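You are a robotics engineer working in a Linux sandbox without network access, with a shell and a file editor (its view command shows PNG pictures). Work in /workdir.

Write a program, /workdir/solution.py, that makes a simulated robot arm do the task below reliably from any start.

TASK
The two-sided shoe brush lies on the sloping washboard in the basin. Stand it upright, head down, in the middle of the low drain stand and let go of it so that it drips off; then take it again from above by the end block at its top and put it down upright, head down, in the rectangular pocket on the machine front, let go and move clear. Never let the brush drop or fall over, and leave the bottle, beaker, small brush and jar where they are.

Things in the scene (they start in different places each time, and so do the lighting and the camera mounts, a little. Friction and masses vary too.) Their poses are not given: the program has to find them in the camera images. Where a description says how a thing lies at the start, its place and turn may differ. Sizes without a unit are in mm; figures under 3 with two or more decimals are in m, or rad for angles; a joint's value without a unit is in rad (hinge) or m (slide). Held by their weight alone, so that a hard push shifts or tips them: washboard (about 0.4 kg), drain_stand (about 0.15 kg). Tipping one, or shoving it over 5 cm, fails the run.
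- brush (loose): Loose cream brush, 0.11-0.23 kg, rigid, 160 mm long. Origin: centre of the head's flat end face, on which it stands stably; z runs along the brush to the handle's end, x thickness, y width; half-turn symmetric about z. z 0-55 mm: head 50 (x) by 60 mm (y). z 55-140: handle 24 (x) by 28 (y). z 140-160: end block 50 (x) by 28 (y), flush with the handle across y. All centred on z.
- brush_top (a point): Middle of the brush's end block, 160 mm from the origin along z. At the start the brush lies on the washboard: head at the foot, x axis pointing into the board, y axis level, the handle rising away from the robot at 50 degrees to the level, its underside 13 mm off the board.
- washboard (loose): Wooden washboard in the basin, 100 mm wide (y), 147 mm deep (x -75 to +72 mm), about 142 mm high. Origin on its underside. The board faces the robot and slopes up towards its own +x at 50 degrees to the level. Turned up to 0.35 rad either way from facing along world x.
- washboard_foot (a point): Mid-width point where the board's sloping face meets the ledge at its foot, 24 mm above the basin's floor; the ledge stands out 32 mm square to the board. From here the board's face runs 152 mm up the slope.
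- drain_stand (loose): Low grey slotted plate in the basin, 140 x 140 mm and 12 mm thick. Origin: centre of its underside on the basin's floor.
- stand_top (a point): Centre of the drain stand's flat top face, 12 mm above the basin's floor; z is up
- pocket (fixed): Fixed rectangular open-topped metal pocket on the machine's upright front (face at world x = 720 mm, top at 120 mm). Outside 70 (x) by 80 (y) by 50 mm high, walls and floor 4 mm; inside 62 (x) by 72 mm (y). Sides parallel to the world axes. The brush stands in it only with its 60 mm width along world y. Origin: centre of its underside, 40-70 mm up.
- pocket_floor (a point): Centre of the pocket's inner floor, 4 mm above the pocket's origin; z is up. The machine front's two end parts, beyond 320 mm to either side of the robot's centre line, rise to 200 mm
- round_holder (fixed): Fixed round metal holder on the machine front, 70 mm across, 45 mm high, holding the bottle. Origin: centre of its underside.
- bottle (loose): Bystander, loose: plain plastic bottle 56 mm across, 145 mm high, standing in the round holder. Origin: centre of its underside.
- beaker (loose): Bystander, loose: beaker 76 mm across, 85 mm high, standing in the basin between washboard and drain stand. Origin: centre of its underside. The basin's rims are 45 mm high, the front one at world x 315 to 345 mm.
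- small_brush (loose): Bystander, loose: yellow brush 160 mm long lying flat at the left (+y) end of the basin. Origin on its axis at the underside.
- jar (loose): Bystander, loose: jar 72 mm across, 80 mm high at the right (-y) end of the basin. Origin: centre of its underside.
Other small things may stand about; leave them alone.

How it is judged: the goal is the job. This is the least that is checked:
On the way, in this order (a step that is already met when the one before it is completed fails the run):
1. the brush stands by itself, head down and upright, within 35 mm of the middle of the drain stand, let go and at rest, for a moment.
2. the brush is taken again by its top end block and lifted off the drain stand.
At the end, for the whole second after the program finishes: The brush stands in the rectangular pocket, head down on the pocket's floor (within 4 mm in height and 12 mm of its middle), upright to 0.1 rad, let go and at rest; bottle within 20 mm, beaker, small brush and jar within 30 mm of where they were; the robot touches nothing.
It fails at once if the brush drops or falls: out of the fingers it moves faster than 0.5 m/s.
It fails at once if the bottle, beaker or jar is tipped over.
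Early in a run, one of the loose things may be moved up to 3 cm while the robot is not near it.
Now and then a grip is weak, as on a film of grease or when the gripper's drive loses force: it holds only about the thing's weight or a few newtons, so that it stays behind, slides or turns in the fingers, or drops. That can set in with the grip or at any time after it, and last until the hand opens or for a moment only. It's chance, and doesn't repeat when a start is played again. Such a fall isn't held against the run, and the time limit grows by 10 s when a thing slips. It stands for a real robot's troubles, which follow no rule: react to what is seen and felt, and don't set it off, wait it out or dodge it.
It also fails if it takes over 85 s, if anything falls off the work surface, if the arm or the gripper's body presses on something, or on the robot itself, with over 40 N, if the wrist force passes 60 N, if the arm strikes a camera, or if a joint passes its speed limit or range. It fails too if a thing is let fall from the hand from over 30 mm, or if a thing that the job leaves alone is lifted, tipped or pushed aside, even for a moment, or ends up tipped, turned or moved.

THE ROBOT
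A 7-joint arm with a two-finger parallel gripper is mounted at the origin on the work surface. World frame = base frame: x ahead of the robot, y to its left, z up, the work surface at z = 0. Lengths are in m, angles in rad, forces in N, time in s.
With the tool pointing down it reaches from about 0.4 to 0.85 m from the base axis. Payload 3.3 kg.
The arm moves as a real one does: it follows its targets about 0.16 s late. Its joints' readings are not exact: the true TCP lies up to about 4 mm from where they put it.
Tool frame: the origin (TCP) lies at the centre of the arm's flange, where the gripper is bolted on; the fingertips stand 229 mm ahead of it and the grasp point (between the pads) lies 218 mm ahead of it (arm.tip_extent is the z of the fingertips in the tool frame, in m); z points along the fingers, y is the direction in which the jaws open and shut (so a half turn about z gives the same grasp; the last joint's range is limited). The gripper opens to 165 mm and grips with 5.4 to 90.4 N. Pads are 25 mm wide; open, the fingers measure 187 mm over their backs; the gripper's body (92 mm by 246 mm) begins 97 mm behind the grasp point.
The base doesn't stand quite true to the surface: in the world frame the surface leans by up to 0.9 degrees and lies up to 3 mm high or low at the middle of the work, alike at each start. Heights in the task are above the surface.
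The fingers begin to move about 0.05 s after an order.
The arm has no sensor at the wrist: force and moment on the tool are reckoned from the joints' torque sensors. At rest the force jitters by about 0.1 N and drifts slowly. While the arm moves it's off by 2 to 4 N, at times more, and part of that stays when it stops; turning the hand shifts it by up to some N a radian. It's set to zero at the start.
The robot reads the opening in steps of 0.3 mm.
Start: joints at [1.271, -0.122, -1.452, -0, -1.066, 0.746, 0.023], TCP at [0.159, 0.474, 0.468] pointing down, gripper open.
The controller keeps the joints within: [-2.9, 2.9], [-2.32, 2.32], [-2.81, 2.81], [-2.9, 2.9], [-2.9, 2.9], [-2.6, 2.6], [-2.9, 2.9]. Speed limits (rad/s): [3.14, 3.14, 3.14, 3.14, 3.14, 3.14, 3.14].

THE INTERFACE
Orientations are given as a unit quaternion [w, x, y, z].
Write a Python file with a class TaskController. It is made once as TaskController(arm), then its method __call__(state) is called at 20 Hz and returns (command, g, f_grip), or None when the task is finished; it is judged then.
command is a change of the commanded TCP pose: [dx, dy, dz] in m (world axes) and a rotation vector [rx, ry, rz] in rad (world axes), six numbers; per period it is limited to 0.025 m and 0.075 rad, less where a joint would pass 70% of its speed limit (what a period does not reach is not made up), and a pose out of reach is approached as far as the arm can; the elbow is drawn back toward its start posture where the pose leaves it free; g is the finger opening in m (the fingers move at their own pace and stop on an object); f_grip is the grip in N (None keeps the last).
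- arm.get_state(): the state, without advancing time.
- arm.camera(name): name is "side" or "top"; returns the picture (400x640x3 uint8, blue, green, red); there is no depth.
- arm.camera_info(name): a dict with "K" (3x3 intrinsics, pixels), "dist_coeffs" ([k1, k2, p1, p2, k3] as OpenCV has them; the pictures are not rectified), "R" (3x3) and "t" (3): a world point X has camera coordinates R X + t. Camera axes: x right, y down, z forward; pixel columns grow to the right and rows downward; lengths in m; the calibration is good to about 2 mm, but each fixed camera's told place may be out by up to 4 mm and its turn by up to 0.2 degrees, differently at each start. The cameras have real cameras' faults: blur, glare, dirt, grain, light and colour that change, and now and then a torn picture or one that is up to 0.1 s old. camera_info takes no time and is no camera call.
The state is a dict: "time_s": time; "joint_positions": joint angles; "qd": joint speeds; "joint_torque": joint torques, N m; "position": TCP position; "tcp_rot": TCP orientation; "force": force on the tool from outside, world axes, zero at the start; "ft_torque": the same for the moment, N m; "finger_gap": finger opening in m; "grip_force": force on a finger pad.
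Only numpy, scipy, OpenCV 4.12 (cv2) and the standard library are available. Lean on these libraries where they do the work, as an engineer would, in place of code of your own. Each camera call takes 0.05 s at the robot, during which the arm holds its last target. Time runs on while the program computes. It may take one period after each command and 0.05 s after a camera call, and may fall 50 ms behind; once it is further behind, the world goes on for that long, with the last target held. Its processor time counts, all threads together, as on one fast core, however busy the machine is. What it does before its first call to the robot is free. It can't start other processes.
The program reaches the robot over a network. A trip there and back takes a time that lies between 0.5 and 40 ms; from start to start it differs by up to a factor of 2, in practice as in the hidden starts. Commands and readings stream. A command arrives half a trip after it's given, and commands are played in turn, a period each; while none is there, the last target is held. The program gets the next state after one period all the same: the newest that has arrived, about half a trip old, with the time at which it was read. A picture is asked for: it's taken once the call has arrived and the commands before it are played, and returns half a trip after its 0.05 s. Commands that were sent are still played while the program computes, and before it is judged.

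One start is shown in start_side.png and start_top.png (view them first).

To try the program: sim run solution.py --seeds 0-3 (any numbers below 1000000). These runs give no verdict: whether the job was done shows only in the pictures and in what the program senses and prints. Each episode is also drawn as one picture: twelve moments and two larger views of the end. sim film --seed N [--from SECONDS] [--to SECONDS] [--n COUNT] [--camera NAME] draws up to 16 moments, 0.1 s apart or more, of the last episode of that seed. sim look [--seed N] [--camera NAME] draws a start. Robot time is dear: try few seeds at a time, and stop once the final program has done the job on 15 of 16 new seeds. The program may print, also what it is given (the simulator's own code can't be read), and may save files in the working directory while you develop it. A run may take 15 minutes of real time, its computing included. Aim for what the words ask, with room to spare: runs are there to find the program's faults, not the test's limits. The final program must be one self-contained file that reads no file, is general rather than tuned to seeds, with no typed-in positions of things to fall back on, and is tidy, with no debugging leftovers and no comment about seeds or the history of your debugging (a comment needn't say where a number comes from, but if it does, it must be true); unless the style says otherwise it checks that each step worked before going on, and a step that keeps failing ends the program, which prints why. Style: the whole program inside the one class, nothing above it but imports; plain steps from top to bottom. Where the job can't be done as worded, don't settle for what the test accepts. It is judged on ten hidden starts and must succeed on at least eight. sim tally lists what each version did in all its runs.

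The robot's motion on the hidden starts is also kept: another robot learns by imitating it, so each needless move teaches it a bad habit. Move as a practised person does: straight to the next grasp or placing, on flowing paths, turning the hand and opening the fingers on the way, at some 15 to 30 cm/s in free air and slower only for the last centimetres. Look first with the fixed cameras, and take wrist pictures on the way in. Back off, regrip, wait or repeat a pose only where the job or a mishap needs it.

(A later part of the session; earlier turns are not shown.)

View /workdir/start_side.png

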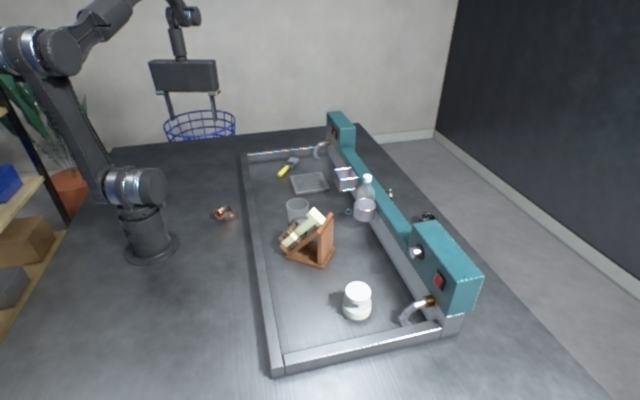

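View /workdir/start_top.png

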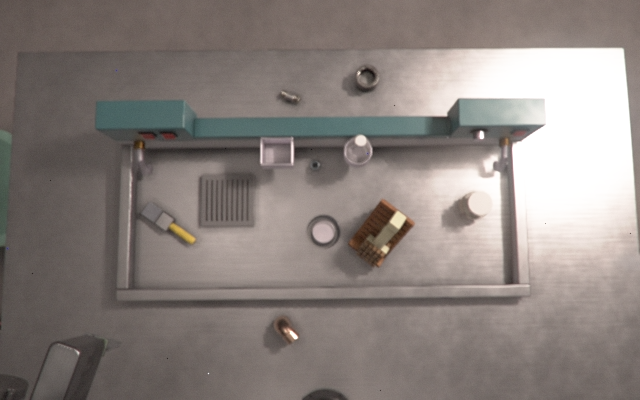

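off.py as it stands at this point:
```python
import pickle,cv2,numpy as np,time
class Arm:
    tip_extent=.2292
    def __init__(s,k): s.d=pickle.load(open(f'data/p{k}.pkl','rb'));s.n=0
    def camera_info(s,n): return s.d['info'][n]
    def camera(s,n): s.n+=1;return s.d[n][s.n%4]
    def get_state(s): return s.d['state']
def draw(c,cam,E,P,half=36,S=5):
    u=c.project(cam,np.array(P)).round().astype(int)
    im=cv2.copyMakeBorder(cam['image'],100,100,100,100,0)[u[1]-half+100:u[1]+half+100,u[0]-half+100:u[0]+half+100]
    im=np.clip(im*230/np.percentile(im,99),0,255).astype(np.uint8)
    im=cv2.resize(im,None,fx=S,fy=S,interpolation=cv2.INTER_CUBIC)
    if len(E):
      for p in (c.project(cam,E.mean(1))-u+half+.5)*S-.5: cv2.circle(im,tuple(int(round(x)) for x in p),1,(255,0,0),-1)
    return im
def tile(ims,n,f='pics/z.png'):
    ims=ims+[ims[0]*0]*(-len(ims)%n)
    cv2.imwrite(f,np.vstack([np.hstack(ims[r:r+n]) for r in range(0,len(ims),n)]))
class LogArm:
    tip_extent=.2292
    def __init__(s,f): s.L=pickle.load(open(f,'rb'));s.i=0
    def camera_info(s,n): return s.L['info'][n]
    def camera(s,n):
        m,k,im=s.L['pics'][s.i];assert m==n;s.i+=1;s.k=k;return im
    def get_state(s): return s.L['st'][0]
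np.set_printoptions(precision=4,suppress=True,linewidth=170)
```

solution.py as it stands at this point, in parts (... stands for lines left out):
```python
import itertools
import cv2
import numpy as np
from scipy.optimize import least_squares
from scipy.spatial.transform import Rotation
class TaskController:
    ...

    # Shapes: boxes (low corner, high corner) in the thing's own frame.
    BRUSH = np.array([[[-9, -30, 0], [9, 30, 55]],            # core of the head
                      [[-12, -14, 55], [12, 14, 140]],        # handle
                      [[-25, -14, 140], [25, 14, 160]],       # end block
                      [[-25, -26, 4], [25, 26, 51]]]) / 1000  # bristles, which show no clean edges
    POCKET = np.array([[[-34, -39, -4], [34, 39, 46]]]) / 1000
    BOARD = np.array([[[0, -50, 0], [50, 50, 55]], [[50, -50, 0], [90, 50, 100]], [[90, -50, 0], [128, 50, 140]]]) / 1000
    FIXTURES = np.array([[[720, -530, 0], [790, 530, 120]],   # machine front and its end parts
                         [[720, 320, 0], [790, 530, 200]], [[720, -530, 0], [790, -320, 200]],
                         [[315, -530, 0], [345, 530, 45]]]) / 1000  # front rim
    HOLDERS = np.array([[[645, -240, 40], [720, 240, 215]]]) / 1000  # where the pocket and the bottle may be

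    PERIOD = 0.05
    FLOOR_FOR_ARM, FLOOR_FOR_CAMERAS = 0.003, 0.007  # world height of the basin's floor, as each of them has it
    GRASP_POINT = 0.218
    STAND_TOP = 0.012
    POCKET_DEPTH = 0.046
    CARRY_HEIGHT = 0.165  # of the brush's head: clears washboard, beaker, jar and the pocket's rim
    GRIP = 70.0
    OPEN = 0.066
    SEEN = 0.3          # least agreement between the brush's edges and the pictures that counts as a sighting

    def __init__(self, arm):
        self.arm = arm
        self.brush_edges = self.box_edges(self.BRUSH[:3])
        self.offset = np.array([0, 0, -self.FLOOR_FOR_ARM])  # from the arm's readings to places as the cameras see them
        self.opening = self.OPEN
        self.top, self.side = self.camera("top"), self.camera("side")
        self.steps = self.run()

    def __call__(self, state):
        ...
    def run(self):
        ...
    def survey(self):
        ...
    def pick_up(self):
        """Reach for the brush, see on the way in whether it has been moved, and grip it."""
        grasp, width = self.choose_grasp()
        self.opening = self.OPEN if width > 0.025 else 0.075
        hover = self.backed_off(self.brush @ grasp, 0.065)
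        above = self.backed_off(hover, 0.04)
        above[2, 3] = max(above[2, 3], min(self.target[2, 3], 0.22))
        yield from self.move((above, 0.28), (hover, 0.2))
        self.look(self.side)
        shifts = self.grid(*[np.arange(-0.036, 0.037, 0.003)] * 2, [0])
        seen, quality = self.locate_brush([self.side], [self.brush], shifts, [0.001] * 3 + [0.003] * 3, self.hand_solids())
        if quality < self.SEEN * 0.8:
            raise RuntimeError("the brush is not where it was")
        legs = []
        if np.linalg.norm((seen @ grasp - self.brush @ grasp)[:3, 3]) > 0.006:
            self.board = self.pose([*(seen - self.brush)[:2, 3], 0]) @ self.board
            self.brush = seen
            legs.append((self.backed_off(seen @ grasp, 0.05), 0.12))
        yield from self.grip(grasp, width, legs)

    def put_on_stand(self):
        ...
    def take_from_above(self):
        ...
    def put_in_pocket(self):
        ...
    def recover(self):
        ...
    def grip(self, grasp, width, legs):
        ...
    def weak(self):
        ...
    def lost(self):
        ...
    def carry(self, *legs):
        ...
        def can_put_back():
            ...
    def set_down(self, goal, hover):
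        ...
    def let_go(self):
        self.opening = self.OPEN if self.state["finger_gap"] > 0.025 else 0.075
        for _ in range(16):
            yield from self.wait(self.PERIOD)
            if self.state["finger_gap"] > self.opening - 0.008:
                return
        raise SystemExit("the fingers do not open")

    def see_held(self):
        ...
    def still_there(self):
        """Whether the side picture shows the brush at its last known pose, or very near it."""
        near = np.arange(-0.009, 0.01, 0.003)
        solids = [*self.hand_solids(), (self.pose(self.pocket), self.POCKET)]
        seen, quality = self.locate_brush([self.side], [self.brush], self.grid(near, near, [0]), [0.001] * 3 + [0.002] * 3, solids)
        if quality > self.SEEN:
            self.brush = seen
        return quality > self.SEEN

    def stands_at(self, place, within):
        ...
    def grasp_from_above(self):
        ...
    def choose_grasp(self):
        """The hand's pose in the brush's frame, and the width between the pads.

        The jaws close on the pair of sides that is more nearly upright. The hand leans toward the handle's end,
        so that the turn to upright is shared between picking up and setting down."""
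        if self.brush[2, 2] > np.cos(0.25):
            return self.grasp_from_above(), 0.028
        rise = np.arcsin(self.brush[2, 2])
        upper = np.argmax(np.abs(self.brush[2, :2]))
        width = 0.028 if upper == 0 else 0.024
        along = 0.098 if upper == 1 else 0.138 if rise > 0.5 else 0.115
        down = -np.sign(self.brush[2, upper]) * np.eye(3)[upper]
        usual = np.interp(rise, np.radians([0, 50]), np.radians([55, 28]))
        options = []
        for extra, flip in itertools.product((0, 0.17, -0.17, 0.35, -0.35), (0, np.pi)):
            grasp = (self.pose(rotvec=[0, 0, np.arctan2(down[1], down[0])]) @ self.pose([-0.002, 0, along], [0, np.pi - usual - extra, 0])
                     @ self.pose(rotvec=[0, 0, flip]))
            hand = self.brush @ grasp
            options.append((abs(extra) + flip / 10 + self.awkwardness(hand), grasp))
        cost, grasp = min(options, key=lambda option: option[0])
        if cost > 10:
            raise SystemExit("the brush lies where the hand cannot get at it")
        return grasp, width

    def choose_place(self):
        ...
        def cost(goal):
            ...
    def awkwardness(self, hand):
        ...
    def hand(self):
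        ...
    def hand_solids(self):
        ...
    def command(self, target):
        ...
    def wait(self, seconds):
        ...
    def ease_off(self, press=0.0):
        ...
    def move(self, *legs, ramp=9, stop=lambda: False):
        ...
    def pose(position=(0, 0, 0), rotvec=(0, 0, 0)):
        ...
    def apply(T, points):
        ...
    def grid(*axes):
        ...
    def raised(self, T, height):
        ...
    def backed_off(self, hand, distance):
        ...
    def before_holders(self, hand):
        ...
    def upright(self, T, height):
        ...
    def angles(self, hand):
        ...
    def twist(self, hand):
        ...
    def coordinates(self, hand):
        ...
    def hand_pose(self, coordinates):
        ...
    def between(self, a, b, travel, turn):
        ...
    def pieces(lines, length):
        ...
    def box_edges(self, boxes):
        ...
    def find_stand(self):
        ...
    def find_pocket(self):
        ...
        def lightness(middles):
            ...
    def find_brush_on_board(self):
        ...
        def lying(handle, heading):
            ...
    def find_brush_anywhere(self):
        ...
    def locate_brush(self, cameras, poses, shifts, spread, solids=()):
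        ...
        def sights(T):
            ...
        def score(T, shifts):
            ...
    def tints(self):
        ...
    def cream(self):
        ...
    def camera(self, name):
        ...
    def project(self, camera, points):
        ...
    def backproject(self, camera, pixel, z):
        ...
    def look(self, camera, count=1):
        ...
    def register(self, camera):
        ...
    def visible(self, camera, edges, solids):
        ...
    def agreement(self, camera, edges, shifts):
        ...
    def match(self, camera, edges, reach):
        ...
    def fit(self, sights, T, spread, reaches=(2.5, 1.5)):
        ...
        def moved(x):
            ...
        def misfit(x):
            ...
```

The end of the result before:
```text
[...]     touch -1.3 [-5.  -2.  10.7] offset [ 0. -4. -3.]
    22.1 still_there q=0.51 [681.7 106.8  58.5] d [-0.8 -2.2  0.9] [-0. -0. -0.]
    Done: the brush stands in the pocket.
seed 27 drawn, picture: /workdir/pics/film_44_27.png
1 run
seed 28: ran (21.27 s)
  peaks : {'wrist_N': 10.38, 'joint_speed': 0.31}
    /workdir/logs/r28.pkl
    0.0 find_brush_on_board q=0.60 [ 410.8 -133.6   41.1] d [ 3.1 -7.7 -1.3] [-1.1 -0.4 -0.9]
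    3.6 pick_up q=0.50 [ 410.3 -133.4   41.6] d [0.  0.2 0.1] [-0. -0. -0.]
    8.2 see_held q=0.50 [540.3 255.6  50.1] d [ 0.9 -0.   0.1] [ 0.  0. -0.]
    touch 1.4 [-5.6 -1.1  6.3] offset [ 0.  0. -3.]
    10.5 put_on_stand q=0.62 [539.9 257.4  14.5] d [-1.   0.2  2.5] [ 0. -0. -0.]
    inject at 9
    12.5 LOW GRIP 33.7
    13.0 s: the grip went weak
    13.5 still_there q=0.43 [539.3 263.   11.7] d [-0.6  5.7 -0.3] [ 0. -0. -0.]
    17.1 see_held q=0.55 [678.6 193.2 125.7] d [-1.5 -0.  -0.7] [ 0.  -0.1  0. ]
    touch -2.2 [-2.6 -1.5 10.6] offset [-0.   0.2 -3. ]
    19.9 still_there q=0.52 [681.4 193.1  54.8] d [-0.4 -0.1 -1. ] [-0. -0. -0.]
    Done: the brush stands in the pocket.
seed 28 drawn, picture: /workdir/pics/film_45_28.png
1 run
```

```bash
cd /workdir; cat > fin.py <<'E'

_L2 = TaskController
class TaskController(_L2):
    def run(s):
        yield from _L2.run(s)
        yield from s.move((s.pose([.45,np.copysign(.42,s.target[1,3]),.3],[0,np.pi,0]),.3));yield from s.wait(.3)
        s.look(s.top,3);s.look(s.side,3);g=np.arange(-.009,.01,.003)
        T,q=_Base.locate_brush(s,[s.top,s.side],[s.brush],s.grid(g,g,g),[.005]*3+[.002]*3,[(s.pose(s.pocket),s.POCKET)])
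        print('FINAL',(T[:3,3]-s.pocket)*1e3,round(q,2),'offset',s.offset*1e3,'stand',s.stand*1e3,'pocket',s.pocket*1e3)
E
cat solution.py logw.py fin.py > dev.py; for r in 27-27 14-14 22-22 6-6 29-32; do sim run dev.py --seeds $r | grep -e FINAL -e '^seed.*ran' -e ' s: ' -e LOW -e stopped -e Giv -e rim; done
```

```text
seed 27: ran (22.1 s)
    FINAL [1.6 0.3 0.6] 0.55 offset [ 0. -2. -3.] stand [ 584. -318.   12.] pocket [680.  108.4  57.1]
seed 14: ran (22.12 s, 0.09 s of it while the program computed)
    FINAL [ 1.9  1.9 -0.6] 0.59 offset [ 0.  -1.2 -3. ] stand [ 592. -290.   12.] pocket [678.8 122.1  61.4]
seed 22: ran (24.96 s)
    4.4 LOW GRIP 7.5
    4.8 s: the grip went weak
    FINAL [ 1.9  0.6 -0.2] 0.52 offset [ 0. -2. -3.] stand [ 498. -332.   12.] pocket [ 681.2 -151.9   69.5]
seed 6: ran (23.19 s)
    FINAL [ 1.8  0.4 -0.1] 0.53 offset [ 0.  -0.3 -3. ] stand [624. 276.  12.] pocket [680.  -89.2  68.2]
seed 29: ran (24.92 s, 0.07 s of it while the program computed)
    13.1 LOW GRIP 4.2
    13.5 s: the grip went weak
    FINAL [ 0.  -3.6 -0.3] 0.49 offset [ 0.  -0.1 -3. ] stand [600. 162.  12.] pocket [ 680.  -195.9   52.2]
seed 30: ran (20.27 s, 0.09 s of it while the program computed)
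    FINAL [ 2.   1.7 -1.6] 0.51 offset [ 0.  -1.1 -3. ] stand [ 458. -114.   12.] pocket [ 678.8 -115.6   53.5]
seed 31: ran (20.21 s, 0.07 s of it while the program computed)
    FINAL [1.3 0.8 0.4] 0.38 offset [ 0. -1. -3.] stand [ 604. -308.   12.] pocket [ 680.  -197.    49.6]
seed 32: ran (21.72 s, 0.1 s of it while the program computed)
    FINAL [1.7 0.6 0. ] 0.56 offset [ 0.  -2.1 -3. ] stand [ 498. -250.   12.] pocket [680.4 122.1  63.6]
```

```bash
cd /workdir; python3 - <<'E'
s=open('solution.py').read()
def rep(a,b):
    global s
    assert s.count(a)==1,a
    s=s.replace(a,b)
rep("if np.linalg.norm((seen @ grasp - self.brush @ grasp)[:3, 3]) > 0.006:","if np.linalg.norm((seen - self.brush)[:3, 3]) > self.MOVED:")
rep('''        if quality > self.SEEN:
            self.brush = seen
''','''        if quality > self.SEEN and np.linalg.norm((seen - self.brush)[:3, 3]) > self.MOVED:
            self.brush = seen
''')
i=s.index("    PERIOD = 0.05");j=s.index("    def __init__")
s=s[:i]+'''    PERIOD = 0.05
    FLOOR_FOR_ARM = 0.003      # world height of the basin's floor by the arm's readings
    FLOOR_FOR_CAMERAS = 0.007  # and as the cameras see it
    GRASP_POINT = 0.218
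    STAND_TOP = 0.012
    POCKET_DEPTH = 0.046
    CARRY_HEIGHT = 0.165       # of the brush's head: clears washboard, beaker, jar and the pocket's rim
    GRIP = 70.0
    OPEN, OPEN_WIDE = 0.066, 0.075  # the wider one passes the end block's 50 mm side
    SEEN = 0.3                 # least agreement of the brush's edges with the pictures that counts as a sighting
    MOVED = 0.008              # least shift of the brush that the side camera alone is trusted with

'''+s[j:]
s=s.replace("> 0.025 else 0.075","> 0.025 else self.OPEN_WIDE")
rep('''    BOARD = np.array([[[0, -50, 0], [50, 50, 55]], [[50, -50, 0], [90, 50, 100]], [[90, -50, 0], [128, 50, 140]]]) / 1000
''','''    BOARD = np.array([[[0, -50, 0], [50, 50, 55]],            # the washboard as steps, from under the brush's head
                      [[50, -50, 0], [90, 50, 100]], [[90, -50, 0], [128, 50, 140]]]) / 1000
''')
rep('''            grasp = (self.pose(rotvec=[0, 0, np.arctan2(down[1], down[0])]) @ self.pose([-0.002, 0, along], [0, np.pi - usual - extra, 0])
                     @ self.pose(rotvec=[0, 0, flip]))
            hand = self.brush @ grasp
            options.append((abs(extra) + flip / 10 + self.awkwardness(hand), grasp))
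''','''            grasp = underside @ self.pose([-0.002, 0, along], [0, np.pi - usual - extra, 0]) @ self.pose(rotvec=[0, 0, flip])
            options.append((abs(extra) + flip / 10 + self.awkwardness(self.brush @ grasp), grasp))
''')
rep('''        usual = np.interp(rise, np.radians([0, 50]), np.radians([55, 28]))
''','''        underside = self.pose(rotvec=[0, 0, np.arctan2(down[1], down[0])])
        usual = np.interp(rise, np.radians([0, 50]), np.radians([55, 28]))  # angle between the fingers and the brush
''')
open('solution.py','w').write(s)
E
sed -n 1,300p solution.py; awk 'length>130' solution.py; python3 -m pyflakes solution.py
```

```text
import itertools

import cv2
import numpy as np
from scipy.optimize import least_squares
from scipy.spatial.transform import Rotation


class TaskController:
    """Stands the brush on the drain stand, lets go, takes it again from above and puts it in the pocket.

    Poses are 4x4 matrices in the world's axes, with heights above the basin's floor. The hand's frame is the
    tool frame moved to the grasp point. The steps are generators that yield one command a period; a step that
    did not work raises RuntimeError if it is worth another try, and SystemExit if it is not.
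    """

    # Shapes: boxes (low corner, high corner) in the thing's own frame.
    BRUSH = np.array([[[-9, -30, 0], [9, 30, 55]],            # core of the head
                      [[-12, -14, 55], [12, 14, 140]],        # handle
                      [[-25, -14, 140], [25, 14, 160]],       # end block
                      [[-25, -26, 4], [25, 26, 51]]]) / 1000  # bristles, which show no clean edges
    POCKET = np.array([[[-34, -39, -4], [34, 39, 46]]]) / 1000
    BOARD = np.array([[[0, -50, 0], [50, 50, 55]],            # the washboard as steps, from under the brush's head
                      [[50, -50, 0], [90, 50, 100]], [[90, -50, 0], [128, 50, 140]]]) / 1000
    FIXTURES = np.array([[[720, -530, 0], [790, 530, 120]],   # machine front and its end parts
                         [[720, 320, 0], [790, 530, 200]], [[720, -530, 0], [790, -320, 200]],
                         [[315, -530, 0], [345, 530, 45]]]) / 1000  # front rim
    HOLDERS = np.array([[[645, -240, 40], [720, 240, 215]]]) / 1000  # where the pocket and the bottle may be

    PERIOD = 0.05
    FLOOR_FOR_ARM = 0.003      # world height of the basin's floor by the arm's readings
    FLOOR_FOR_CAMERAS = 0.007  # and as the cameras see it
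    GRASP_POINT = 0.218
    STAND_TOP = 0.012
    POCKET_DEPTH = 0.046
    CARRY_HEIGHT = 0.165       # of the brush's head: clears washboard, beaker, jar and the pocket's rim
    GRIP = 70.0
    OPEN, OPEN_WIDE = 0.066, 0.075  # the wider one passes the end block's 50 mm side
    SEEN = 0.3                 # least agreement of the brush's edges with the pictures that counts as a sighting
    MOVED = 0.008              # least shift of the brush that the side camera alone is trusted with

    def __init__(self, arm):
        self.arm = arm
        self.brush_edges = self.box_edges(self.BRUSH[:3])
        self.offset = np.array([0, 0, -self.FLOOR_FOR_ARM])  # from the arm's readings to places as the cameras see them
        self.opening = self.OPEN
        self.top, self.side = self.camera("top"), self.camera("side")
        self.steps = self.run()

    def __call__(self, state):
        self.state = state
        return next(self.steps, None)

    # ------------------------------------------------------------------ the job

    def run(self):
        self.target = self.hand()
        try:
            self.survey()
            for attempt in range(5):
                try:
                    if attempt:
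                        yield from self.recover()
                    if self.stands_at(self.pocket, 0.012):
                        break
                    if not self.stands_at(self.stand, 0.028):
                        yield from self.pick_up()
                        yield from self.put_on_stand()
                    yield from self.take_from_above()
                    yield from self.put_in_pocket()
                    break
                except RuntimeError as mishap:
                    print(f"{self.state['time_s']:.1f} s: {mishap}")
            else:
                raise SystemExit("too many mishaps")
            print("Done: the brush stands in the pocket.")
        except SystemExit as reason:
            print(f"Giving up: {reason}.")

    def survey(self):
        """Find the brush, the drain stand and the pocket while the arm is still out of the way."""
        for _ in range(3):
            for camera in (self.top, self.side):
                self.look(camera, 3)
                self.register(camera)
            self.stand, self.pocket, self.brush = self.find_stand(), self.find_pocket(), self.find_brush_on_board()
            missing = [name for name in ("stand", "pocket", "brush") if getattr(self, name) is None]
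            if not missing:
                self.board = self.pose([*self.brush[:2, 3], 0], [0, 0, np.arctan2(self.brush[1, 2], self.brush[0, 2])])
                self.cream_at_start = self.cream()
                return
        raise SystemExit("cannot see the " + " and the ".join(missing))

    def pick_up(self):
        """Reach for the brush, see on the way in whether it has been moved, and grip it."""
        grasp, width = self.choose_grasp()
        self.opening = self.OPEN if width > 0.025 else self.OPEN_WIDE
        hover = self.backed_off(self.brush @ grasp, 0.065)
        above = self.backed_off(hover, 0.04)
        above[2, 3] = max(above[2, 3], min(self.target[2, 3], 0.22))
        yield from self.move((above, 0.28), (hover, 0.2))
        self.look(self.side)
        shifts = self.grid(*[np.arange(-0.036, 0.037, 0.003)] * 2, [0])
        seen, quality = self.locate_brush([self.side], [self.brush], shifts, [0.001] * 3 + [0.003] * 3, self.hand_solids())
        if quality < self.SEEN * 0.8:
            raise RuntimeError("the brush is not where it was")
        legs = []
        if np.linalg.norm((seen - self.brush)[:3, 3]) > self.MOVED:
            self.board = self.pose([*(seen - self.brush)[:2, 3], 0]) @ self.board
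            self.brush = seen
            legs.append((self.backed_off(seen @ grasp, 0.05), 0.12))
        yield from self.grip(grasp, width, legs)

    def put_on_stand(self):
        """Carry the brush to the stand, turning it upright on the way, set it down and let it drip."""
        self.look(self.top)
        moved = self.find_stand()
        if moved is not None and np.linalg.norm(moved - self.stand) < 0.06:
            self.stand = moved
        goal = self.choose_place()
        end = goal @ np.linalg.inv(self.held)
        high = self.before_holders(self.raised(end, self.CARRY_HEIGHT - self.STAND_TOP))
        lifted = self.raised(self.target, max(0.07, high[2, 3] - self.target[2, 3] - 0.08))
        swung = self.before_holders(self.between(self.target, high, 0.15, 0.4))
        swung[2, 3] = max(high[2, 3], lifted[2, 3])
        yield from self.carry((lifted, 0.18), (swung, 0.25), (high, 0.27), (self.raised(end, 0.035), 0.22))
        yield from self.set_down(goal, 0.035)

        placed = self.hand() @ self.held
        self.brush = self.upright(placed, self.STAND_TOP)
        yield from self.let_go()
        yield from self.move((self.backed_off(self.target, 0.055), 0.15), ramp=5)
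        yield from self.wait(0.3)
        self.look(self.top)
        self.look(self.side)
        near = np.arange(-0.009, 0.01, 0.003)
        seen, quality = self.locate_brush([self.top, self.side], [self.brush], self.grid(near, near, [-0.003, 0, 0.003]),
                                          [0.004] * 3 + [0.002] * 3, self.hand_solids())
        if quality < self.SEEN:
            raise RuntimeError("the brush is not standing on the stand")
        # The jaws had centred the brush, so what is seen across them is the arm's error against the cameras.
        across = self.target[:3, 1]
        error = across * np.clip(across @ (seen - placed)[:3, 3], -0.004, 0.004)
        self.offset += error
        self.target = self.pose(error) @ self.target
        self.brush = self.upright(seen, self.STAND_TOP)

    def take_from_above(self):
        """Swing the open hand over the standing brush and grip its end block."""
        self.opening = self.OPEN
        grasp = self.grasp_from_above()
        above = self.backed_off(self.brush @ grasp, 0.035)
        if np.linalg.norm((above - self.target)[:2, 3]) > 0.08 or above[:3, 1] @ self.target[:3, 1] < 0.9:
            high = self.raised(above, 0.04)  # the fingers do not straddle the brush: go over its top
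            yield from self.move((self.raised(self.target, max(high[2, 3] - self.target[2, 3], 0)), 0.2), (high, 0.28))
        yield from self.grip(grasp, 0.028, [(above, 0.18)])

    def put_in_pocket(self):
        """Carry the brush to the pocket, lower it to the floor, let go and move clear."""
        goal = min((self.pose(self.pocket, [0, 0, yaw]) for yaw in (0, np.pi)),
                   key=lambda T: abs(self.angles(T @ np.linalg.inv(self.held))[0]))
        end = goal @ np.linalg.inv(self.held)
        hover = self.POCKET_DEPTH + 0.022
        high = self.raised(end, self.CARRY_HEIGHT - self.pocket[2])
        lifted = self.raised(self.target, self.CARRY_HEIGHT - self.STAND_TOP)
        legs = [(lifted, 0.22)]
        sideways = abs(high[1, 3] - lifted[1, 3])
        if sideways > 0.07:  # the bottle may be on the way
            near = self.between(lifted, high, 1 - 0.04 / sideways, 1)
            legs = [(self.before_holders(lifted), 0.22), (self.before_holders(near), 0.27)]
        yield from self.carry(*legs, (high, 0.25), (self.raised(end, hover), 0.15))

        for aside in (0, 0.005, -0.005):
            above_floor = yield from self.set_down(self.pose([0, aside, 0]) @ goal, hover)
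            if above_floor < 0.025:
                break
            print("The brush met the pocket's rim.")
            yield from self.carry((self.raised(self.target, 0.02), 0.1))
        else:
            raise SystemExit("the brush does not go into the pocket")

        self.pocket[2] += above_floor
        self.brush = self.upright(self.hand() @ self.held, self.pocket[2])
        yield from self.let_go()
        yield from self.move((self.raised(self.target, 0.08), 0.2))
        self.look(self.side)
        if not self.still_there():
            raise RuntimeError("the brush is not standing in the pocket")

    def recover(self):
        """Open the hand and find the brush again: where it last rested, or else anywhere in the basin."""
        yield from self.let_go()
        yield from self.wait(0.3)
        self.look(self.side)
        if self.still_there():
            return
        aside = self.pose([0.27, np.copysign(0.38, self.target[1, 3]), 0.27], [0, np.pi, 0])
        clear = self.backed_off(self.target, max(0.26 - self.target[2, 3], 0))
        yield from self.move((clear, 0.2), (aside, 0.28))
        for _ in range(2):
            self.look(self.top, 3)
            self.look(self.side, 3)
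            found = self.find_brush_anywhere()
            if found is not None:
                stand = self.find_stand()
                self.brush, self.stand = found, self.stand if stand is None else stand
                return
        raise SystemExit("the brush is nowhere to be seen")

    # ------------------------------------------------------------------ parts of the steps

    def grip(self, grasp, width, legs):
        """Come down along the legs to the grasp (the hand's pose in the brush's frame) and close on the brush."""
        before = self.state["force"]
        if (yield from self.move(*legs, (self.brush @ grasp, 0.13), ramp=7,
                                 stop=lambda: self.state["force"][2] - before[2] > 14)):
            yield from self.ease_off()
            yield from self.move((self.backed_off(self.target, 0.04), 0.15), ramp=5)
            raise RuntimeError("the fingers met something on the way to the brush")
        yield from self.wait(0.1)
        self.opening = 0.0
        for _ in range(16):
            yield from self.wait(self.PERIOD)
            if self.state["grip_force"] > 0.7 * self.GRIP:
                break
        if abs(self.state["finger_gap"] - width) > 0.005:
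            raise RuntimeError("the fingers missed the brush")
        if self.weak():
            raise RuntimeError("the grip is weak")
        self.held, self.width, self.taken_at = np.linalg.inv(grasp), width, self.target

    def weak(self):
        return self.state["grip_force"] < 0.5 * self.GRIP

    def lost(self):
        return self.state["finger_gap"] < self.width - 0.008

    def carry(self, *legs):
        """Move with the brush in hand. If the grip fades while it is still just over its place, put it back."""
        def can_put_back():
            away = (self.hand() - self.taken_at)[:3, 3]
            return np.hypot(*away[:2]) < 0.015 and (away[2] < 0.03 or self.brush[2, 2] > 0.99)

        stopped = yield from self.move(*legs, stop=lambda: self.lost() or self.weak() and can_put_back())
        if stopped and not self.lost():
            yield from self.ease_off()
            free = self.state["force"][2]
            if (yield from self.move((self.taken_at, 0.08), ramp=3, stop=lambda: self.lost() or self.state["force"][2] - free > 8)):
                yield from self.ease_off()
            yield from self.wait(0.2)
            raise RuntimeError("the grip went weak")
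        if self.lost():
            raise RuntimeError("the brush slipped out of the fingers")

    def set_down(self, goal, hover):
        """See how the brush sits in the fingers, then lower it to goal until it is felt to touch.

        Returns how far above the goal it stopped."""
        self.brush = goal
        for _ in range(3):
            yield from self.wait(0.3)
            turned = self.see_held()
            end = goal @ np.linalg.inv(self.held)
            if not turned:
                break
            print("The brush has turned in the fingers.")
            yield from self.carry((self.raised(end, hover), 0.1))
        free = self.state["force"][2]
        yield from self.move((self.raised(end, hover - 0.008), 0.08), (self.raised(end, 0.008), 0.08),
                             (self.raised(end, -0.022), 0.025), ramp=3,
                             stop=lambda: self.lost() or self.state["force"][2] - free > 6)
        if self.lost():
            raise RuntimeError("the brush slipped out of the fingers")
        above = self.hand()[2, 3] - end[2, 3]
        yield from self.ease_off(0.003)
        return above

    def let_go(self):
        self.opening = self.OPEN if self.state["finger_gap"] > 0.025 else self.OPEN_WIDE
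        for _ in range(16):
            yield from self.wait(self.PERIOD)
            if self.state["finger_gap"] > self.opening - 0.008:
                return
        raise SystemExit("the fingers do not open")

    def see_held(self):
        """Update the brush's pose in the hand from the side picture. Tells whether it has turned."""
        hand, solids = self.hand(), self.hand_solids()
        if abs(hand[:3, 1] @ self.side["view"][2, :3]) < 0.4:  # the camera is looking along the pads
            return False
        self.look(self.side)
        slides = np.arange(-0.024, 0.025, 0.003)
        shifts = self.grid(slides, [0], slides) @ hand[:3, :3].T
        free = np.abs(self.held[1, :3]) < 0.5  # it can slide along the pads and turn about the line between them
        seen, quality = self.locate_brush([self.side], [hand @ self.held], shifts,
                                          np.r_[np.where(free, 0.004, 1e-4), np.where(free, 1e-4, 0.005)], solids)
        poses = [hand @ self.pose(rotvec=[0, turn, 0]) @ self.held for turn in np.arange(-0.8, 0.81, 0.08)]
        other, better = self.locate_brush([self.side], poses, shifts,
                                          np.r_[np.where(free, 0.004, 1e-4), np.where(free, 1e-4, 0.05)], solids)
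        turned = better > max(quality + 0.05, self.SEEN) and other[:3, 2] @ seen[:3, 2] < np.cos(0.04)
            if (yield from self.move((self.taken_at, 0.08), ramp=3, stop=lambda: self.lost() or self.state["force"][2] - free > 8)):
        seen, quality = self.locate_brush([self.side], [self.brush], self.grid(near, near, [0]), [0.001] * 3 + [0.002] * 3, solids)
```

```bash
cd /workdir; python3 - <<'E'
s=open('solution.py').read()
def rep(a,b):
    global s
    assert s.count(a)==1,a
    s=s.replace(a,b)
rep("ramp=3, stop=lambda: self.lost() or self.state[\"force\"][2] - free > 8)):","ramp=3,\n                                     stop=lambda: self.lost() or self.state[\"force\"][2] - free > 8)):")
rep("self.grid(near, near, [0]), [0.001] * 3 + [0.002] * 3, solids)","self.grid(near, near, [0]),\n                                          [0.001] * 3 + [0.002] * 3, solids)")
open('solution.py','w').write(s)
E
sim run solution.py --seeds 100-107 | grep -v -e printed | sed 's/(forces.*limit)//'
```

```text
seed 100: ran (19.6 s, 0.07 s of it while the program computed)
  peaks : {'wrist_N': 11.58, 'joint_speed': 0.32}
    Done: the brush stands in the pocket.
seed 101: ran (17.72 s, 0.07 s of it while the program computed)
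  peaks : {'wrist_N': 7.88, 'joint_speed': 0.34}
    Done: the brush stands in the pocket.
seed 102: ran (19.7 s, 0.09 s of it while the program computed)
  peaks : {'wrist_N': 10.07, 'joint_speed': 0.31}
    Done: the brush stands in the pocket.
seed 103: ran (22.47 s)
  peaks : {'wrist_N': 11.59, 'joint_speed': 0.32}
    5.2 s: the grip went weak
    Done: the brush stands in the pocket.
seed 104: ran (19.19 s)
  peaks : {'wrist_N': 11.03, 'joint_speed': 0.31}
    Done: the brush stands in the pocket.
seed 105: ran (26.73 s)
  peaks : {'wrist_N': 18.65, 'joint_speed': 0.38}
    5.5 s: the grip went weak
    9.8 s: the grip went weak
    Done: the brush stands in the pocket.
seed 106: ran (18.22 s, 0.12 s of it while the program computed)
  peaks : {'wrist_N': 11.97, 'joint_speed': 0.31}
    Done: the brush stands in the pocket.
seed 107: ran (18.89 s, 0.06 s of it while the program computed)
  peaks : {'wrist_N': 11.97, 'joint_speed': 0.34}
    Done: the brush stands in the pocket.
seed 100 drawn, picture: /workdir/pics/film_61_100.png
seed 101 drawn, picture: /workdir/pics/film_61_101.png
seed 102 drawn, picture: /workdir/pics/film_61_102.png
seed 103 drawn, picture: /workdir/pics/film_61_103.png
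seed 104 drawn, picture: /workdir/pics/film_61_104.png
seed 105 drawn, picture: /workdir/pics/film_61_105.png
seed 106 drawn, picture: /workdir/pics/film_61_106.png
seed 107 drawn, picture: /workdir/pics/film_61_107.png
8 run
```

```bash
cd /workdir; sim run solution.py --seeds 108-115 | grep -v -e printed -e drawn | sed 's/(forces.*limit)//'; sim tally | tail -4; python3 - <<'E'
from off import *
import glob
ims=[]
for s in range(100,116):
    im=cv2.imread(glob.glob(f'pics/film_*_{s}.png')[0]);c=cv2.resize(im[765:1065,800:1100],None,fx=1.4,fy=1.4,interpolation=cv2.INTER_CUBIC);cv2.putText(c,str(s),(5,20),0,.7,(0,255,255),2);ims.append(c)
tile(ims,4)
E
sim film --seed 105 --from 4 --to 19 --n 16 --camera side
```

View /workdir/pics/z.png

```text
seed 108: ran (19.87 s, 0.1 s of it while the program computed)
  peaks : {'wrist_N': 9.95, 'joint_speed': 0.32}
    Done: the brush stands in the pocket.
seed 109: ran (18.42 s, 0.12 s of it while the program computed)
  peaks : {'wrist_N': 10.04, 'joint_speed': 0.33}
    Done: the brush stands in the pocket.
seed 110: ran (23.68 s, 0.09 s of it while the program computed)
  peaks : {'wrist_N': 15.05, 'joint_speed': 0.3}
    14.5 s: the grip went weak
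    Done: the brush stands in the pocket.
seed 111: ran (19.18 s, 0.09 s of it while the program computed)
  peaks : {'wrist_N': 11.7, 'joint_speed': 0.32}
    Done: the brush stands in the pocket.
seed 112: ran (23.61 s, 0.09 s of it while the program computed)
  peaks : {'wrist_N': 10.56, 'joint_speed': 0.33}
    6.3 s: the grip went weak
    Done: the brush stands in the pocket.
seed 113: ran (18.43 s, 0.1 s of it while the program computed)
  peaks : {'wrist_N': 10.75, 'joint_speed': 0.32}
    Done: the brush stands in the pocket.
seed 114: ran (18.67 s, 0.06 s of it while the program computed)
  peaks : {'wrist_N': 8.58, 'joint_speed': 0.28}
    Done: the brush stands in the pocket.
seed 115: ran (17.08 s)
  peaks : {'wrist_N': 9.17, 'joint_speed': 0.34}
    Done: the brush stands in the pocket.
8 run
version 10, dev.py: 1 runs, on seeds 27; peak wrist force 10 N, highest fall 0 mm, largest shift of a thing to be left alone 0 mm
version 11, dev.py: 1 runs, on seeds 28; peak wrist force 10 N, highest fall 0 mm, largest shift of a thing to be left alone 0 mm
version 12, dev.py: 8 runs, on seeds 6,14,22,27,29-32; peak wrist force 12 N, highest fall 0 mm, largest shift of a thing to be left alone 1 mm
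version 13, solution.py as it stands: 16 runs, on seeds 100-115; peak wrist force 19 N, highest fall 0 mm, largest shift of a thing to be left alone 7 mm
picture: /workdir/pics/part_0_105.png
```

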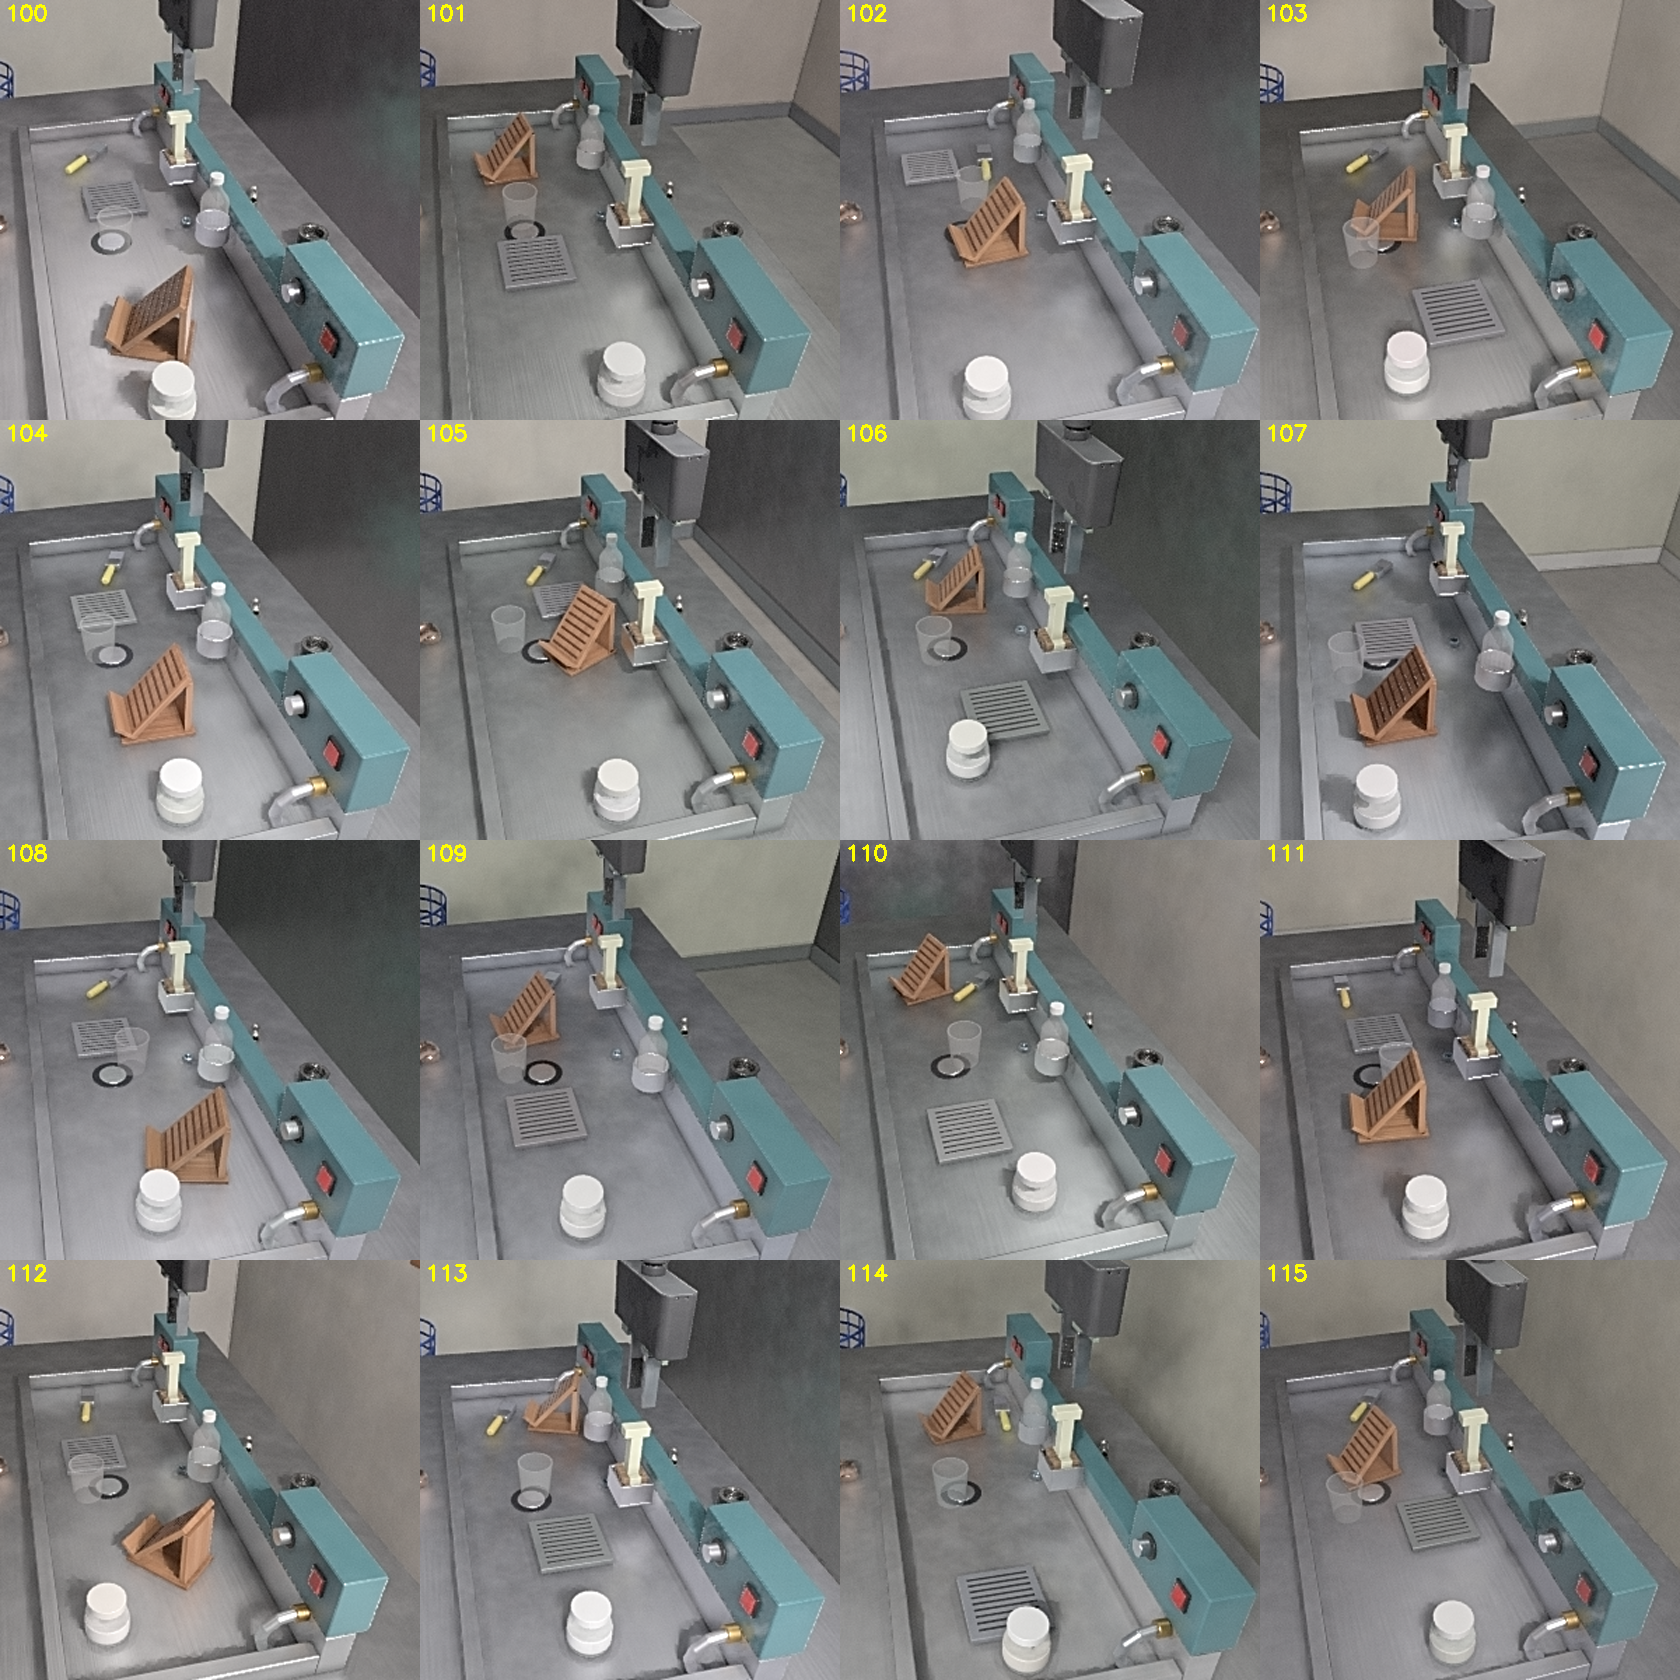

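```bash
cd /workdir; sim tally; python3 - <<'E'
from off import *
import glob
ims=[]
for s in range(100,116):
    im=cv2.imread(glob.glob(f'pics/film_*_{s}.png')[0]);a=im[0:225,0:300];b=im[450:675,900:1200]
    d=cv2.absdiff(a,b)[55:215,90:250];c=cv2.resize(np.clip(d.astype(int)*3+a[55:215,90:250]//4,0,255).astype(np.uint8),None,fx=2.5,fy=2.5,interpolation=cv2.INTER_CUBIC);cv2.putText(c,str(s),(5,20),0,.7,(0,255,255),2);ims.append(c)
tile(ims,4)
E
```

View /workdir/pics/z.png

View /workdir/pics/part_0_105.png

```text
versions 1-1: 16 runs
version 2, dev.py: 2 runs, on seeds 0-1; peak wrist force 12 N, highest fall 0 mm, largest shift of a thing to be left alone 0 mm
version 3, dev.py: 4 runs, on seeds 2-5; peak wrist force 11 N, highest fall 0 mm, largest shift of a thing to be left alone 0 mm
version 4, dev.py: 8 runs, on seeds 6-13; peak wrist force 12 N, highest fall 0 mm, largest shift of a thing to be left alone 1 mm
version 5, dev.py: 4 runs, on seeds 14-17; peak wrist force 41 N, highest fall 120 mm, largest shift of a thing to be left alone 15 mm
version 6, dev.py: 3 runs, on seeds 18-20; peak wrist force 12 N, highest fall 0 mm, largest shift of a thing to be left alone 0 mm
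version 7, dev.py: 1 runs, on seeds 21; peak wrist force 10 N, highest fall 0 mm, largest shift of a thing to be left alone 0 mm
version 8, dev.py: 1 runs, on seeds 22; peak wrist force 11 N, highest fall 0 mm, largest shift of a thing to be left alone 0 mm
version 9, dev.py: 4 runs, on seeds 23-26; peak wrist force 15 N, highest fall 139 mm, largest shift of a thing to be left alone 2 mm
version 10, dev.py: 1 runs, on seeds 27; peak wrist force 10 N, highest fall 0 mm, largest shift of a thing to be left alone 0 mm
version 11, dev.py: 1 runs, on seeds 28; peak wrist force 10 N, highest fall 0 mm, largest shift of a thing to be left alone 0 mm
version 12, dev.py: 8 runs, on seeds 6,14,22,27,29-32; peak wrist force 12 N, highest fall 0 mm, largest shift of a thing to be left alone 1 mm
version 13, solution.py as it stands: 16 runs, on seeds 100-115; peak wrist force 19 N, highest fall 0 mm, largest shift of a thing to be left alone 7 mm
```

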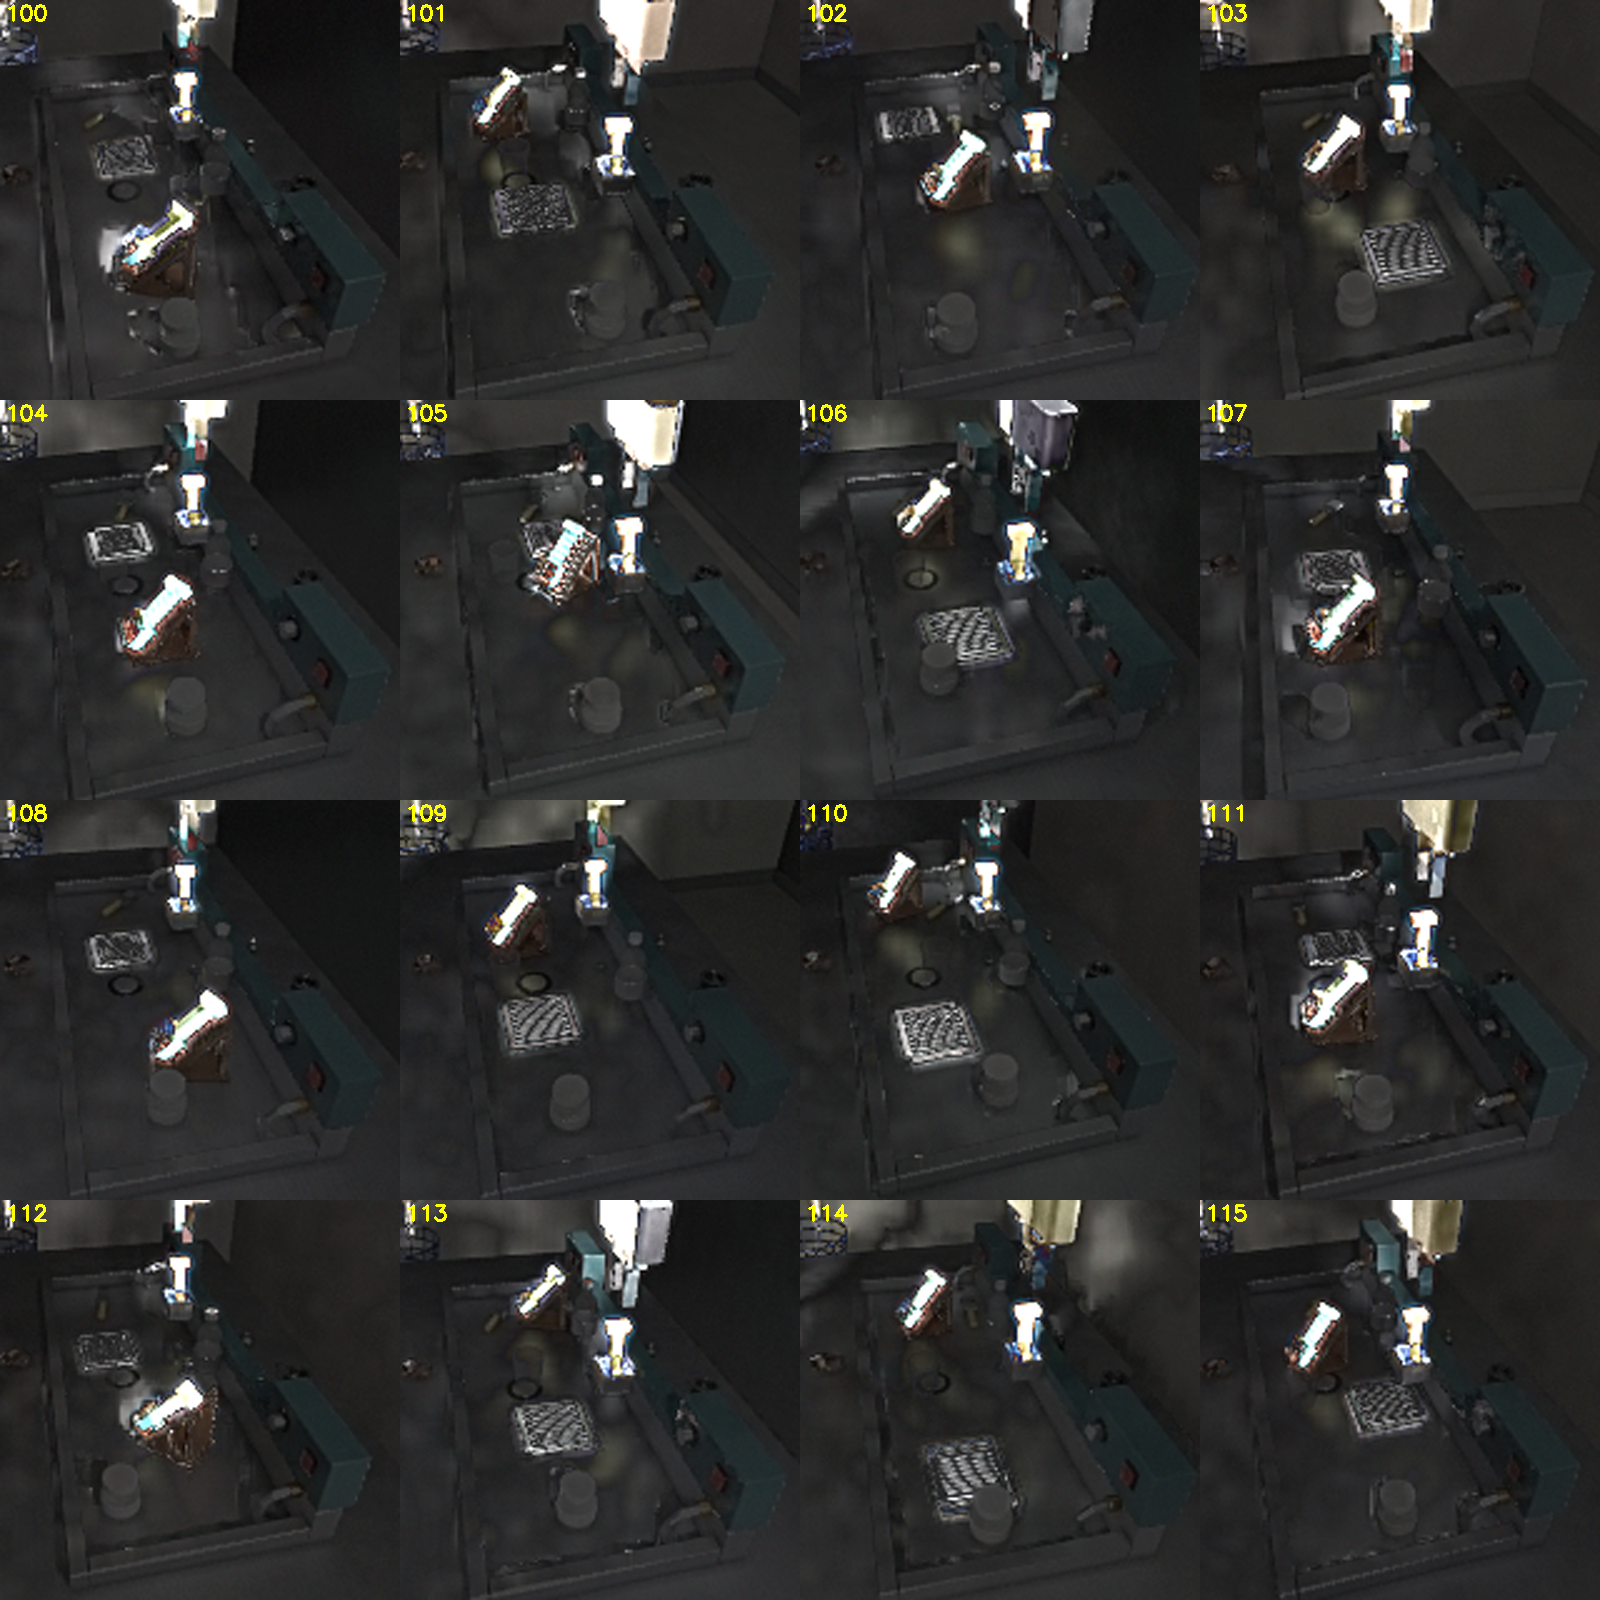

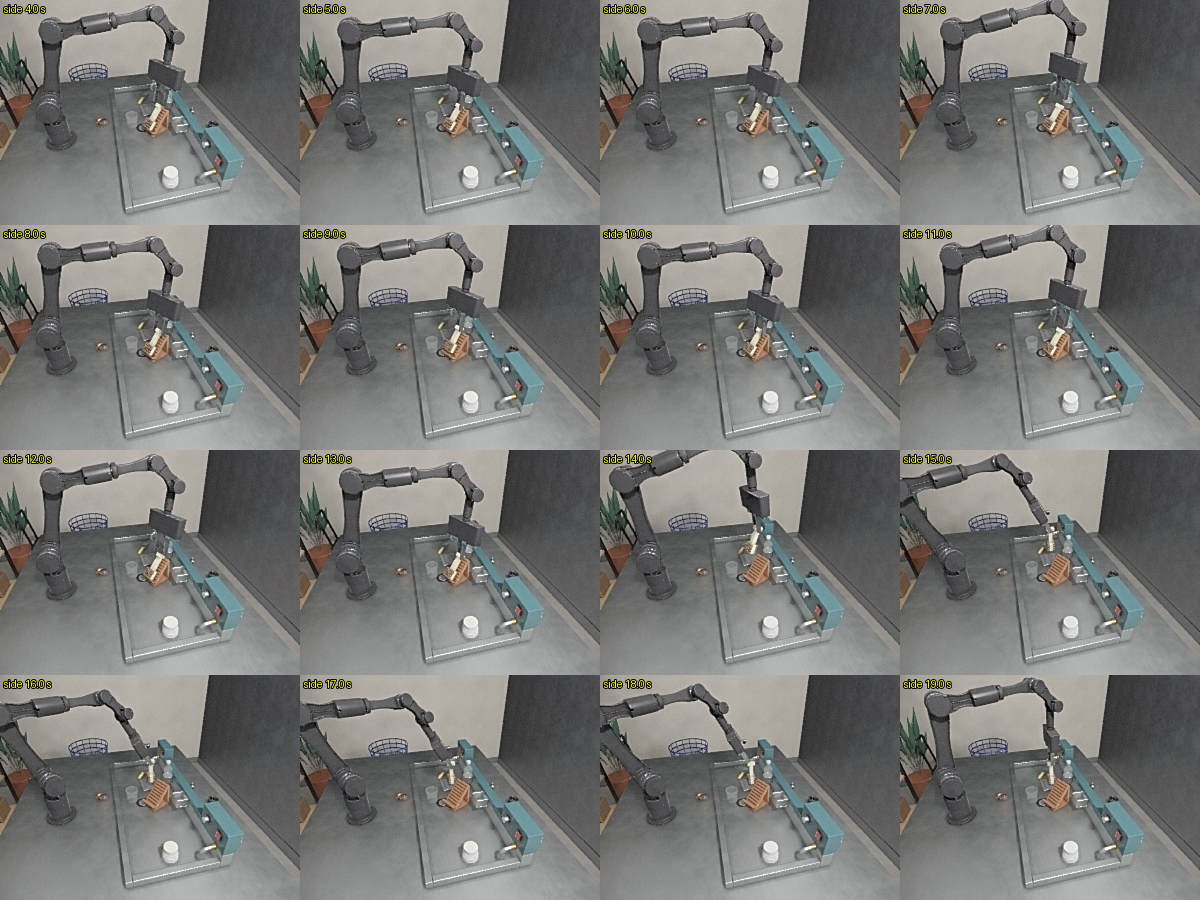

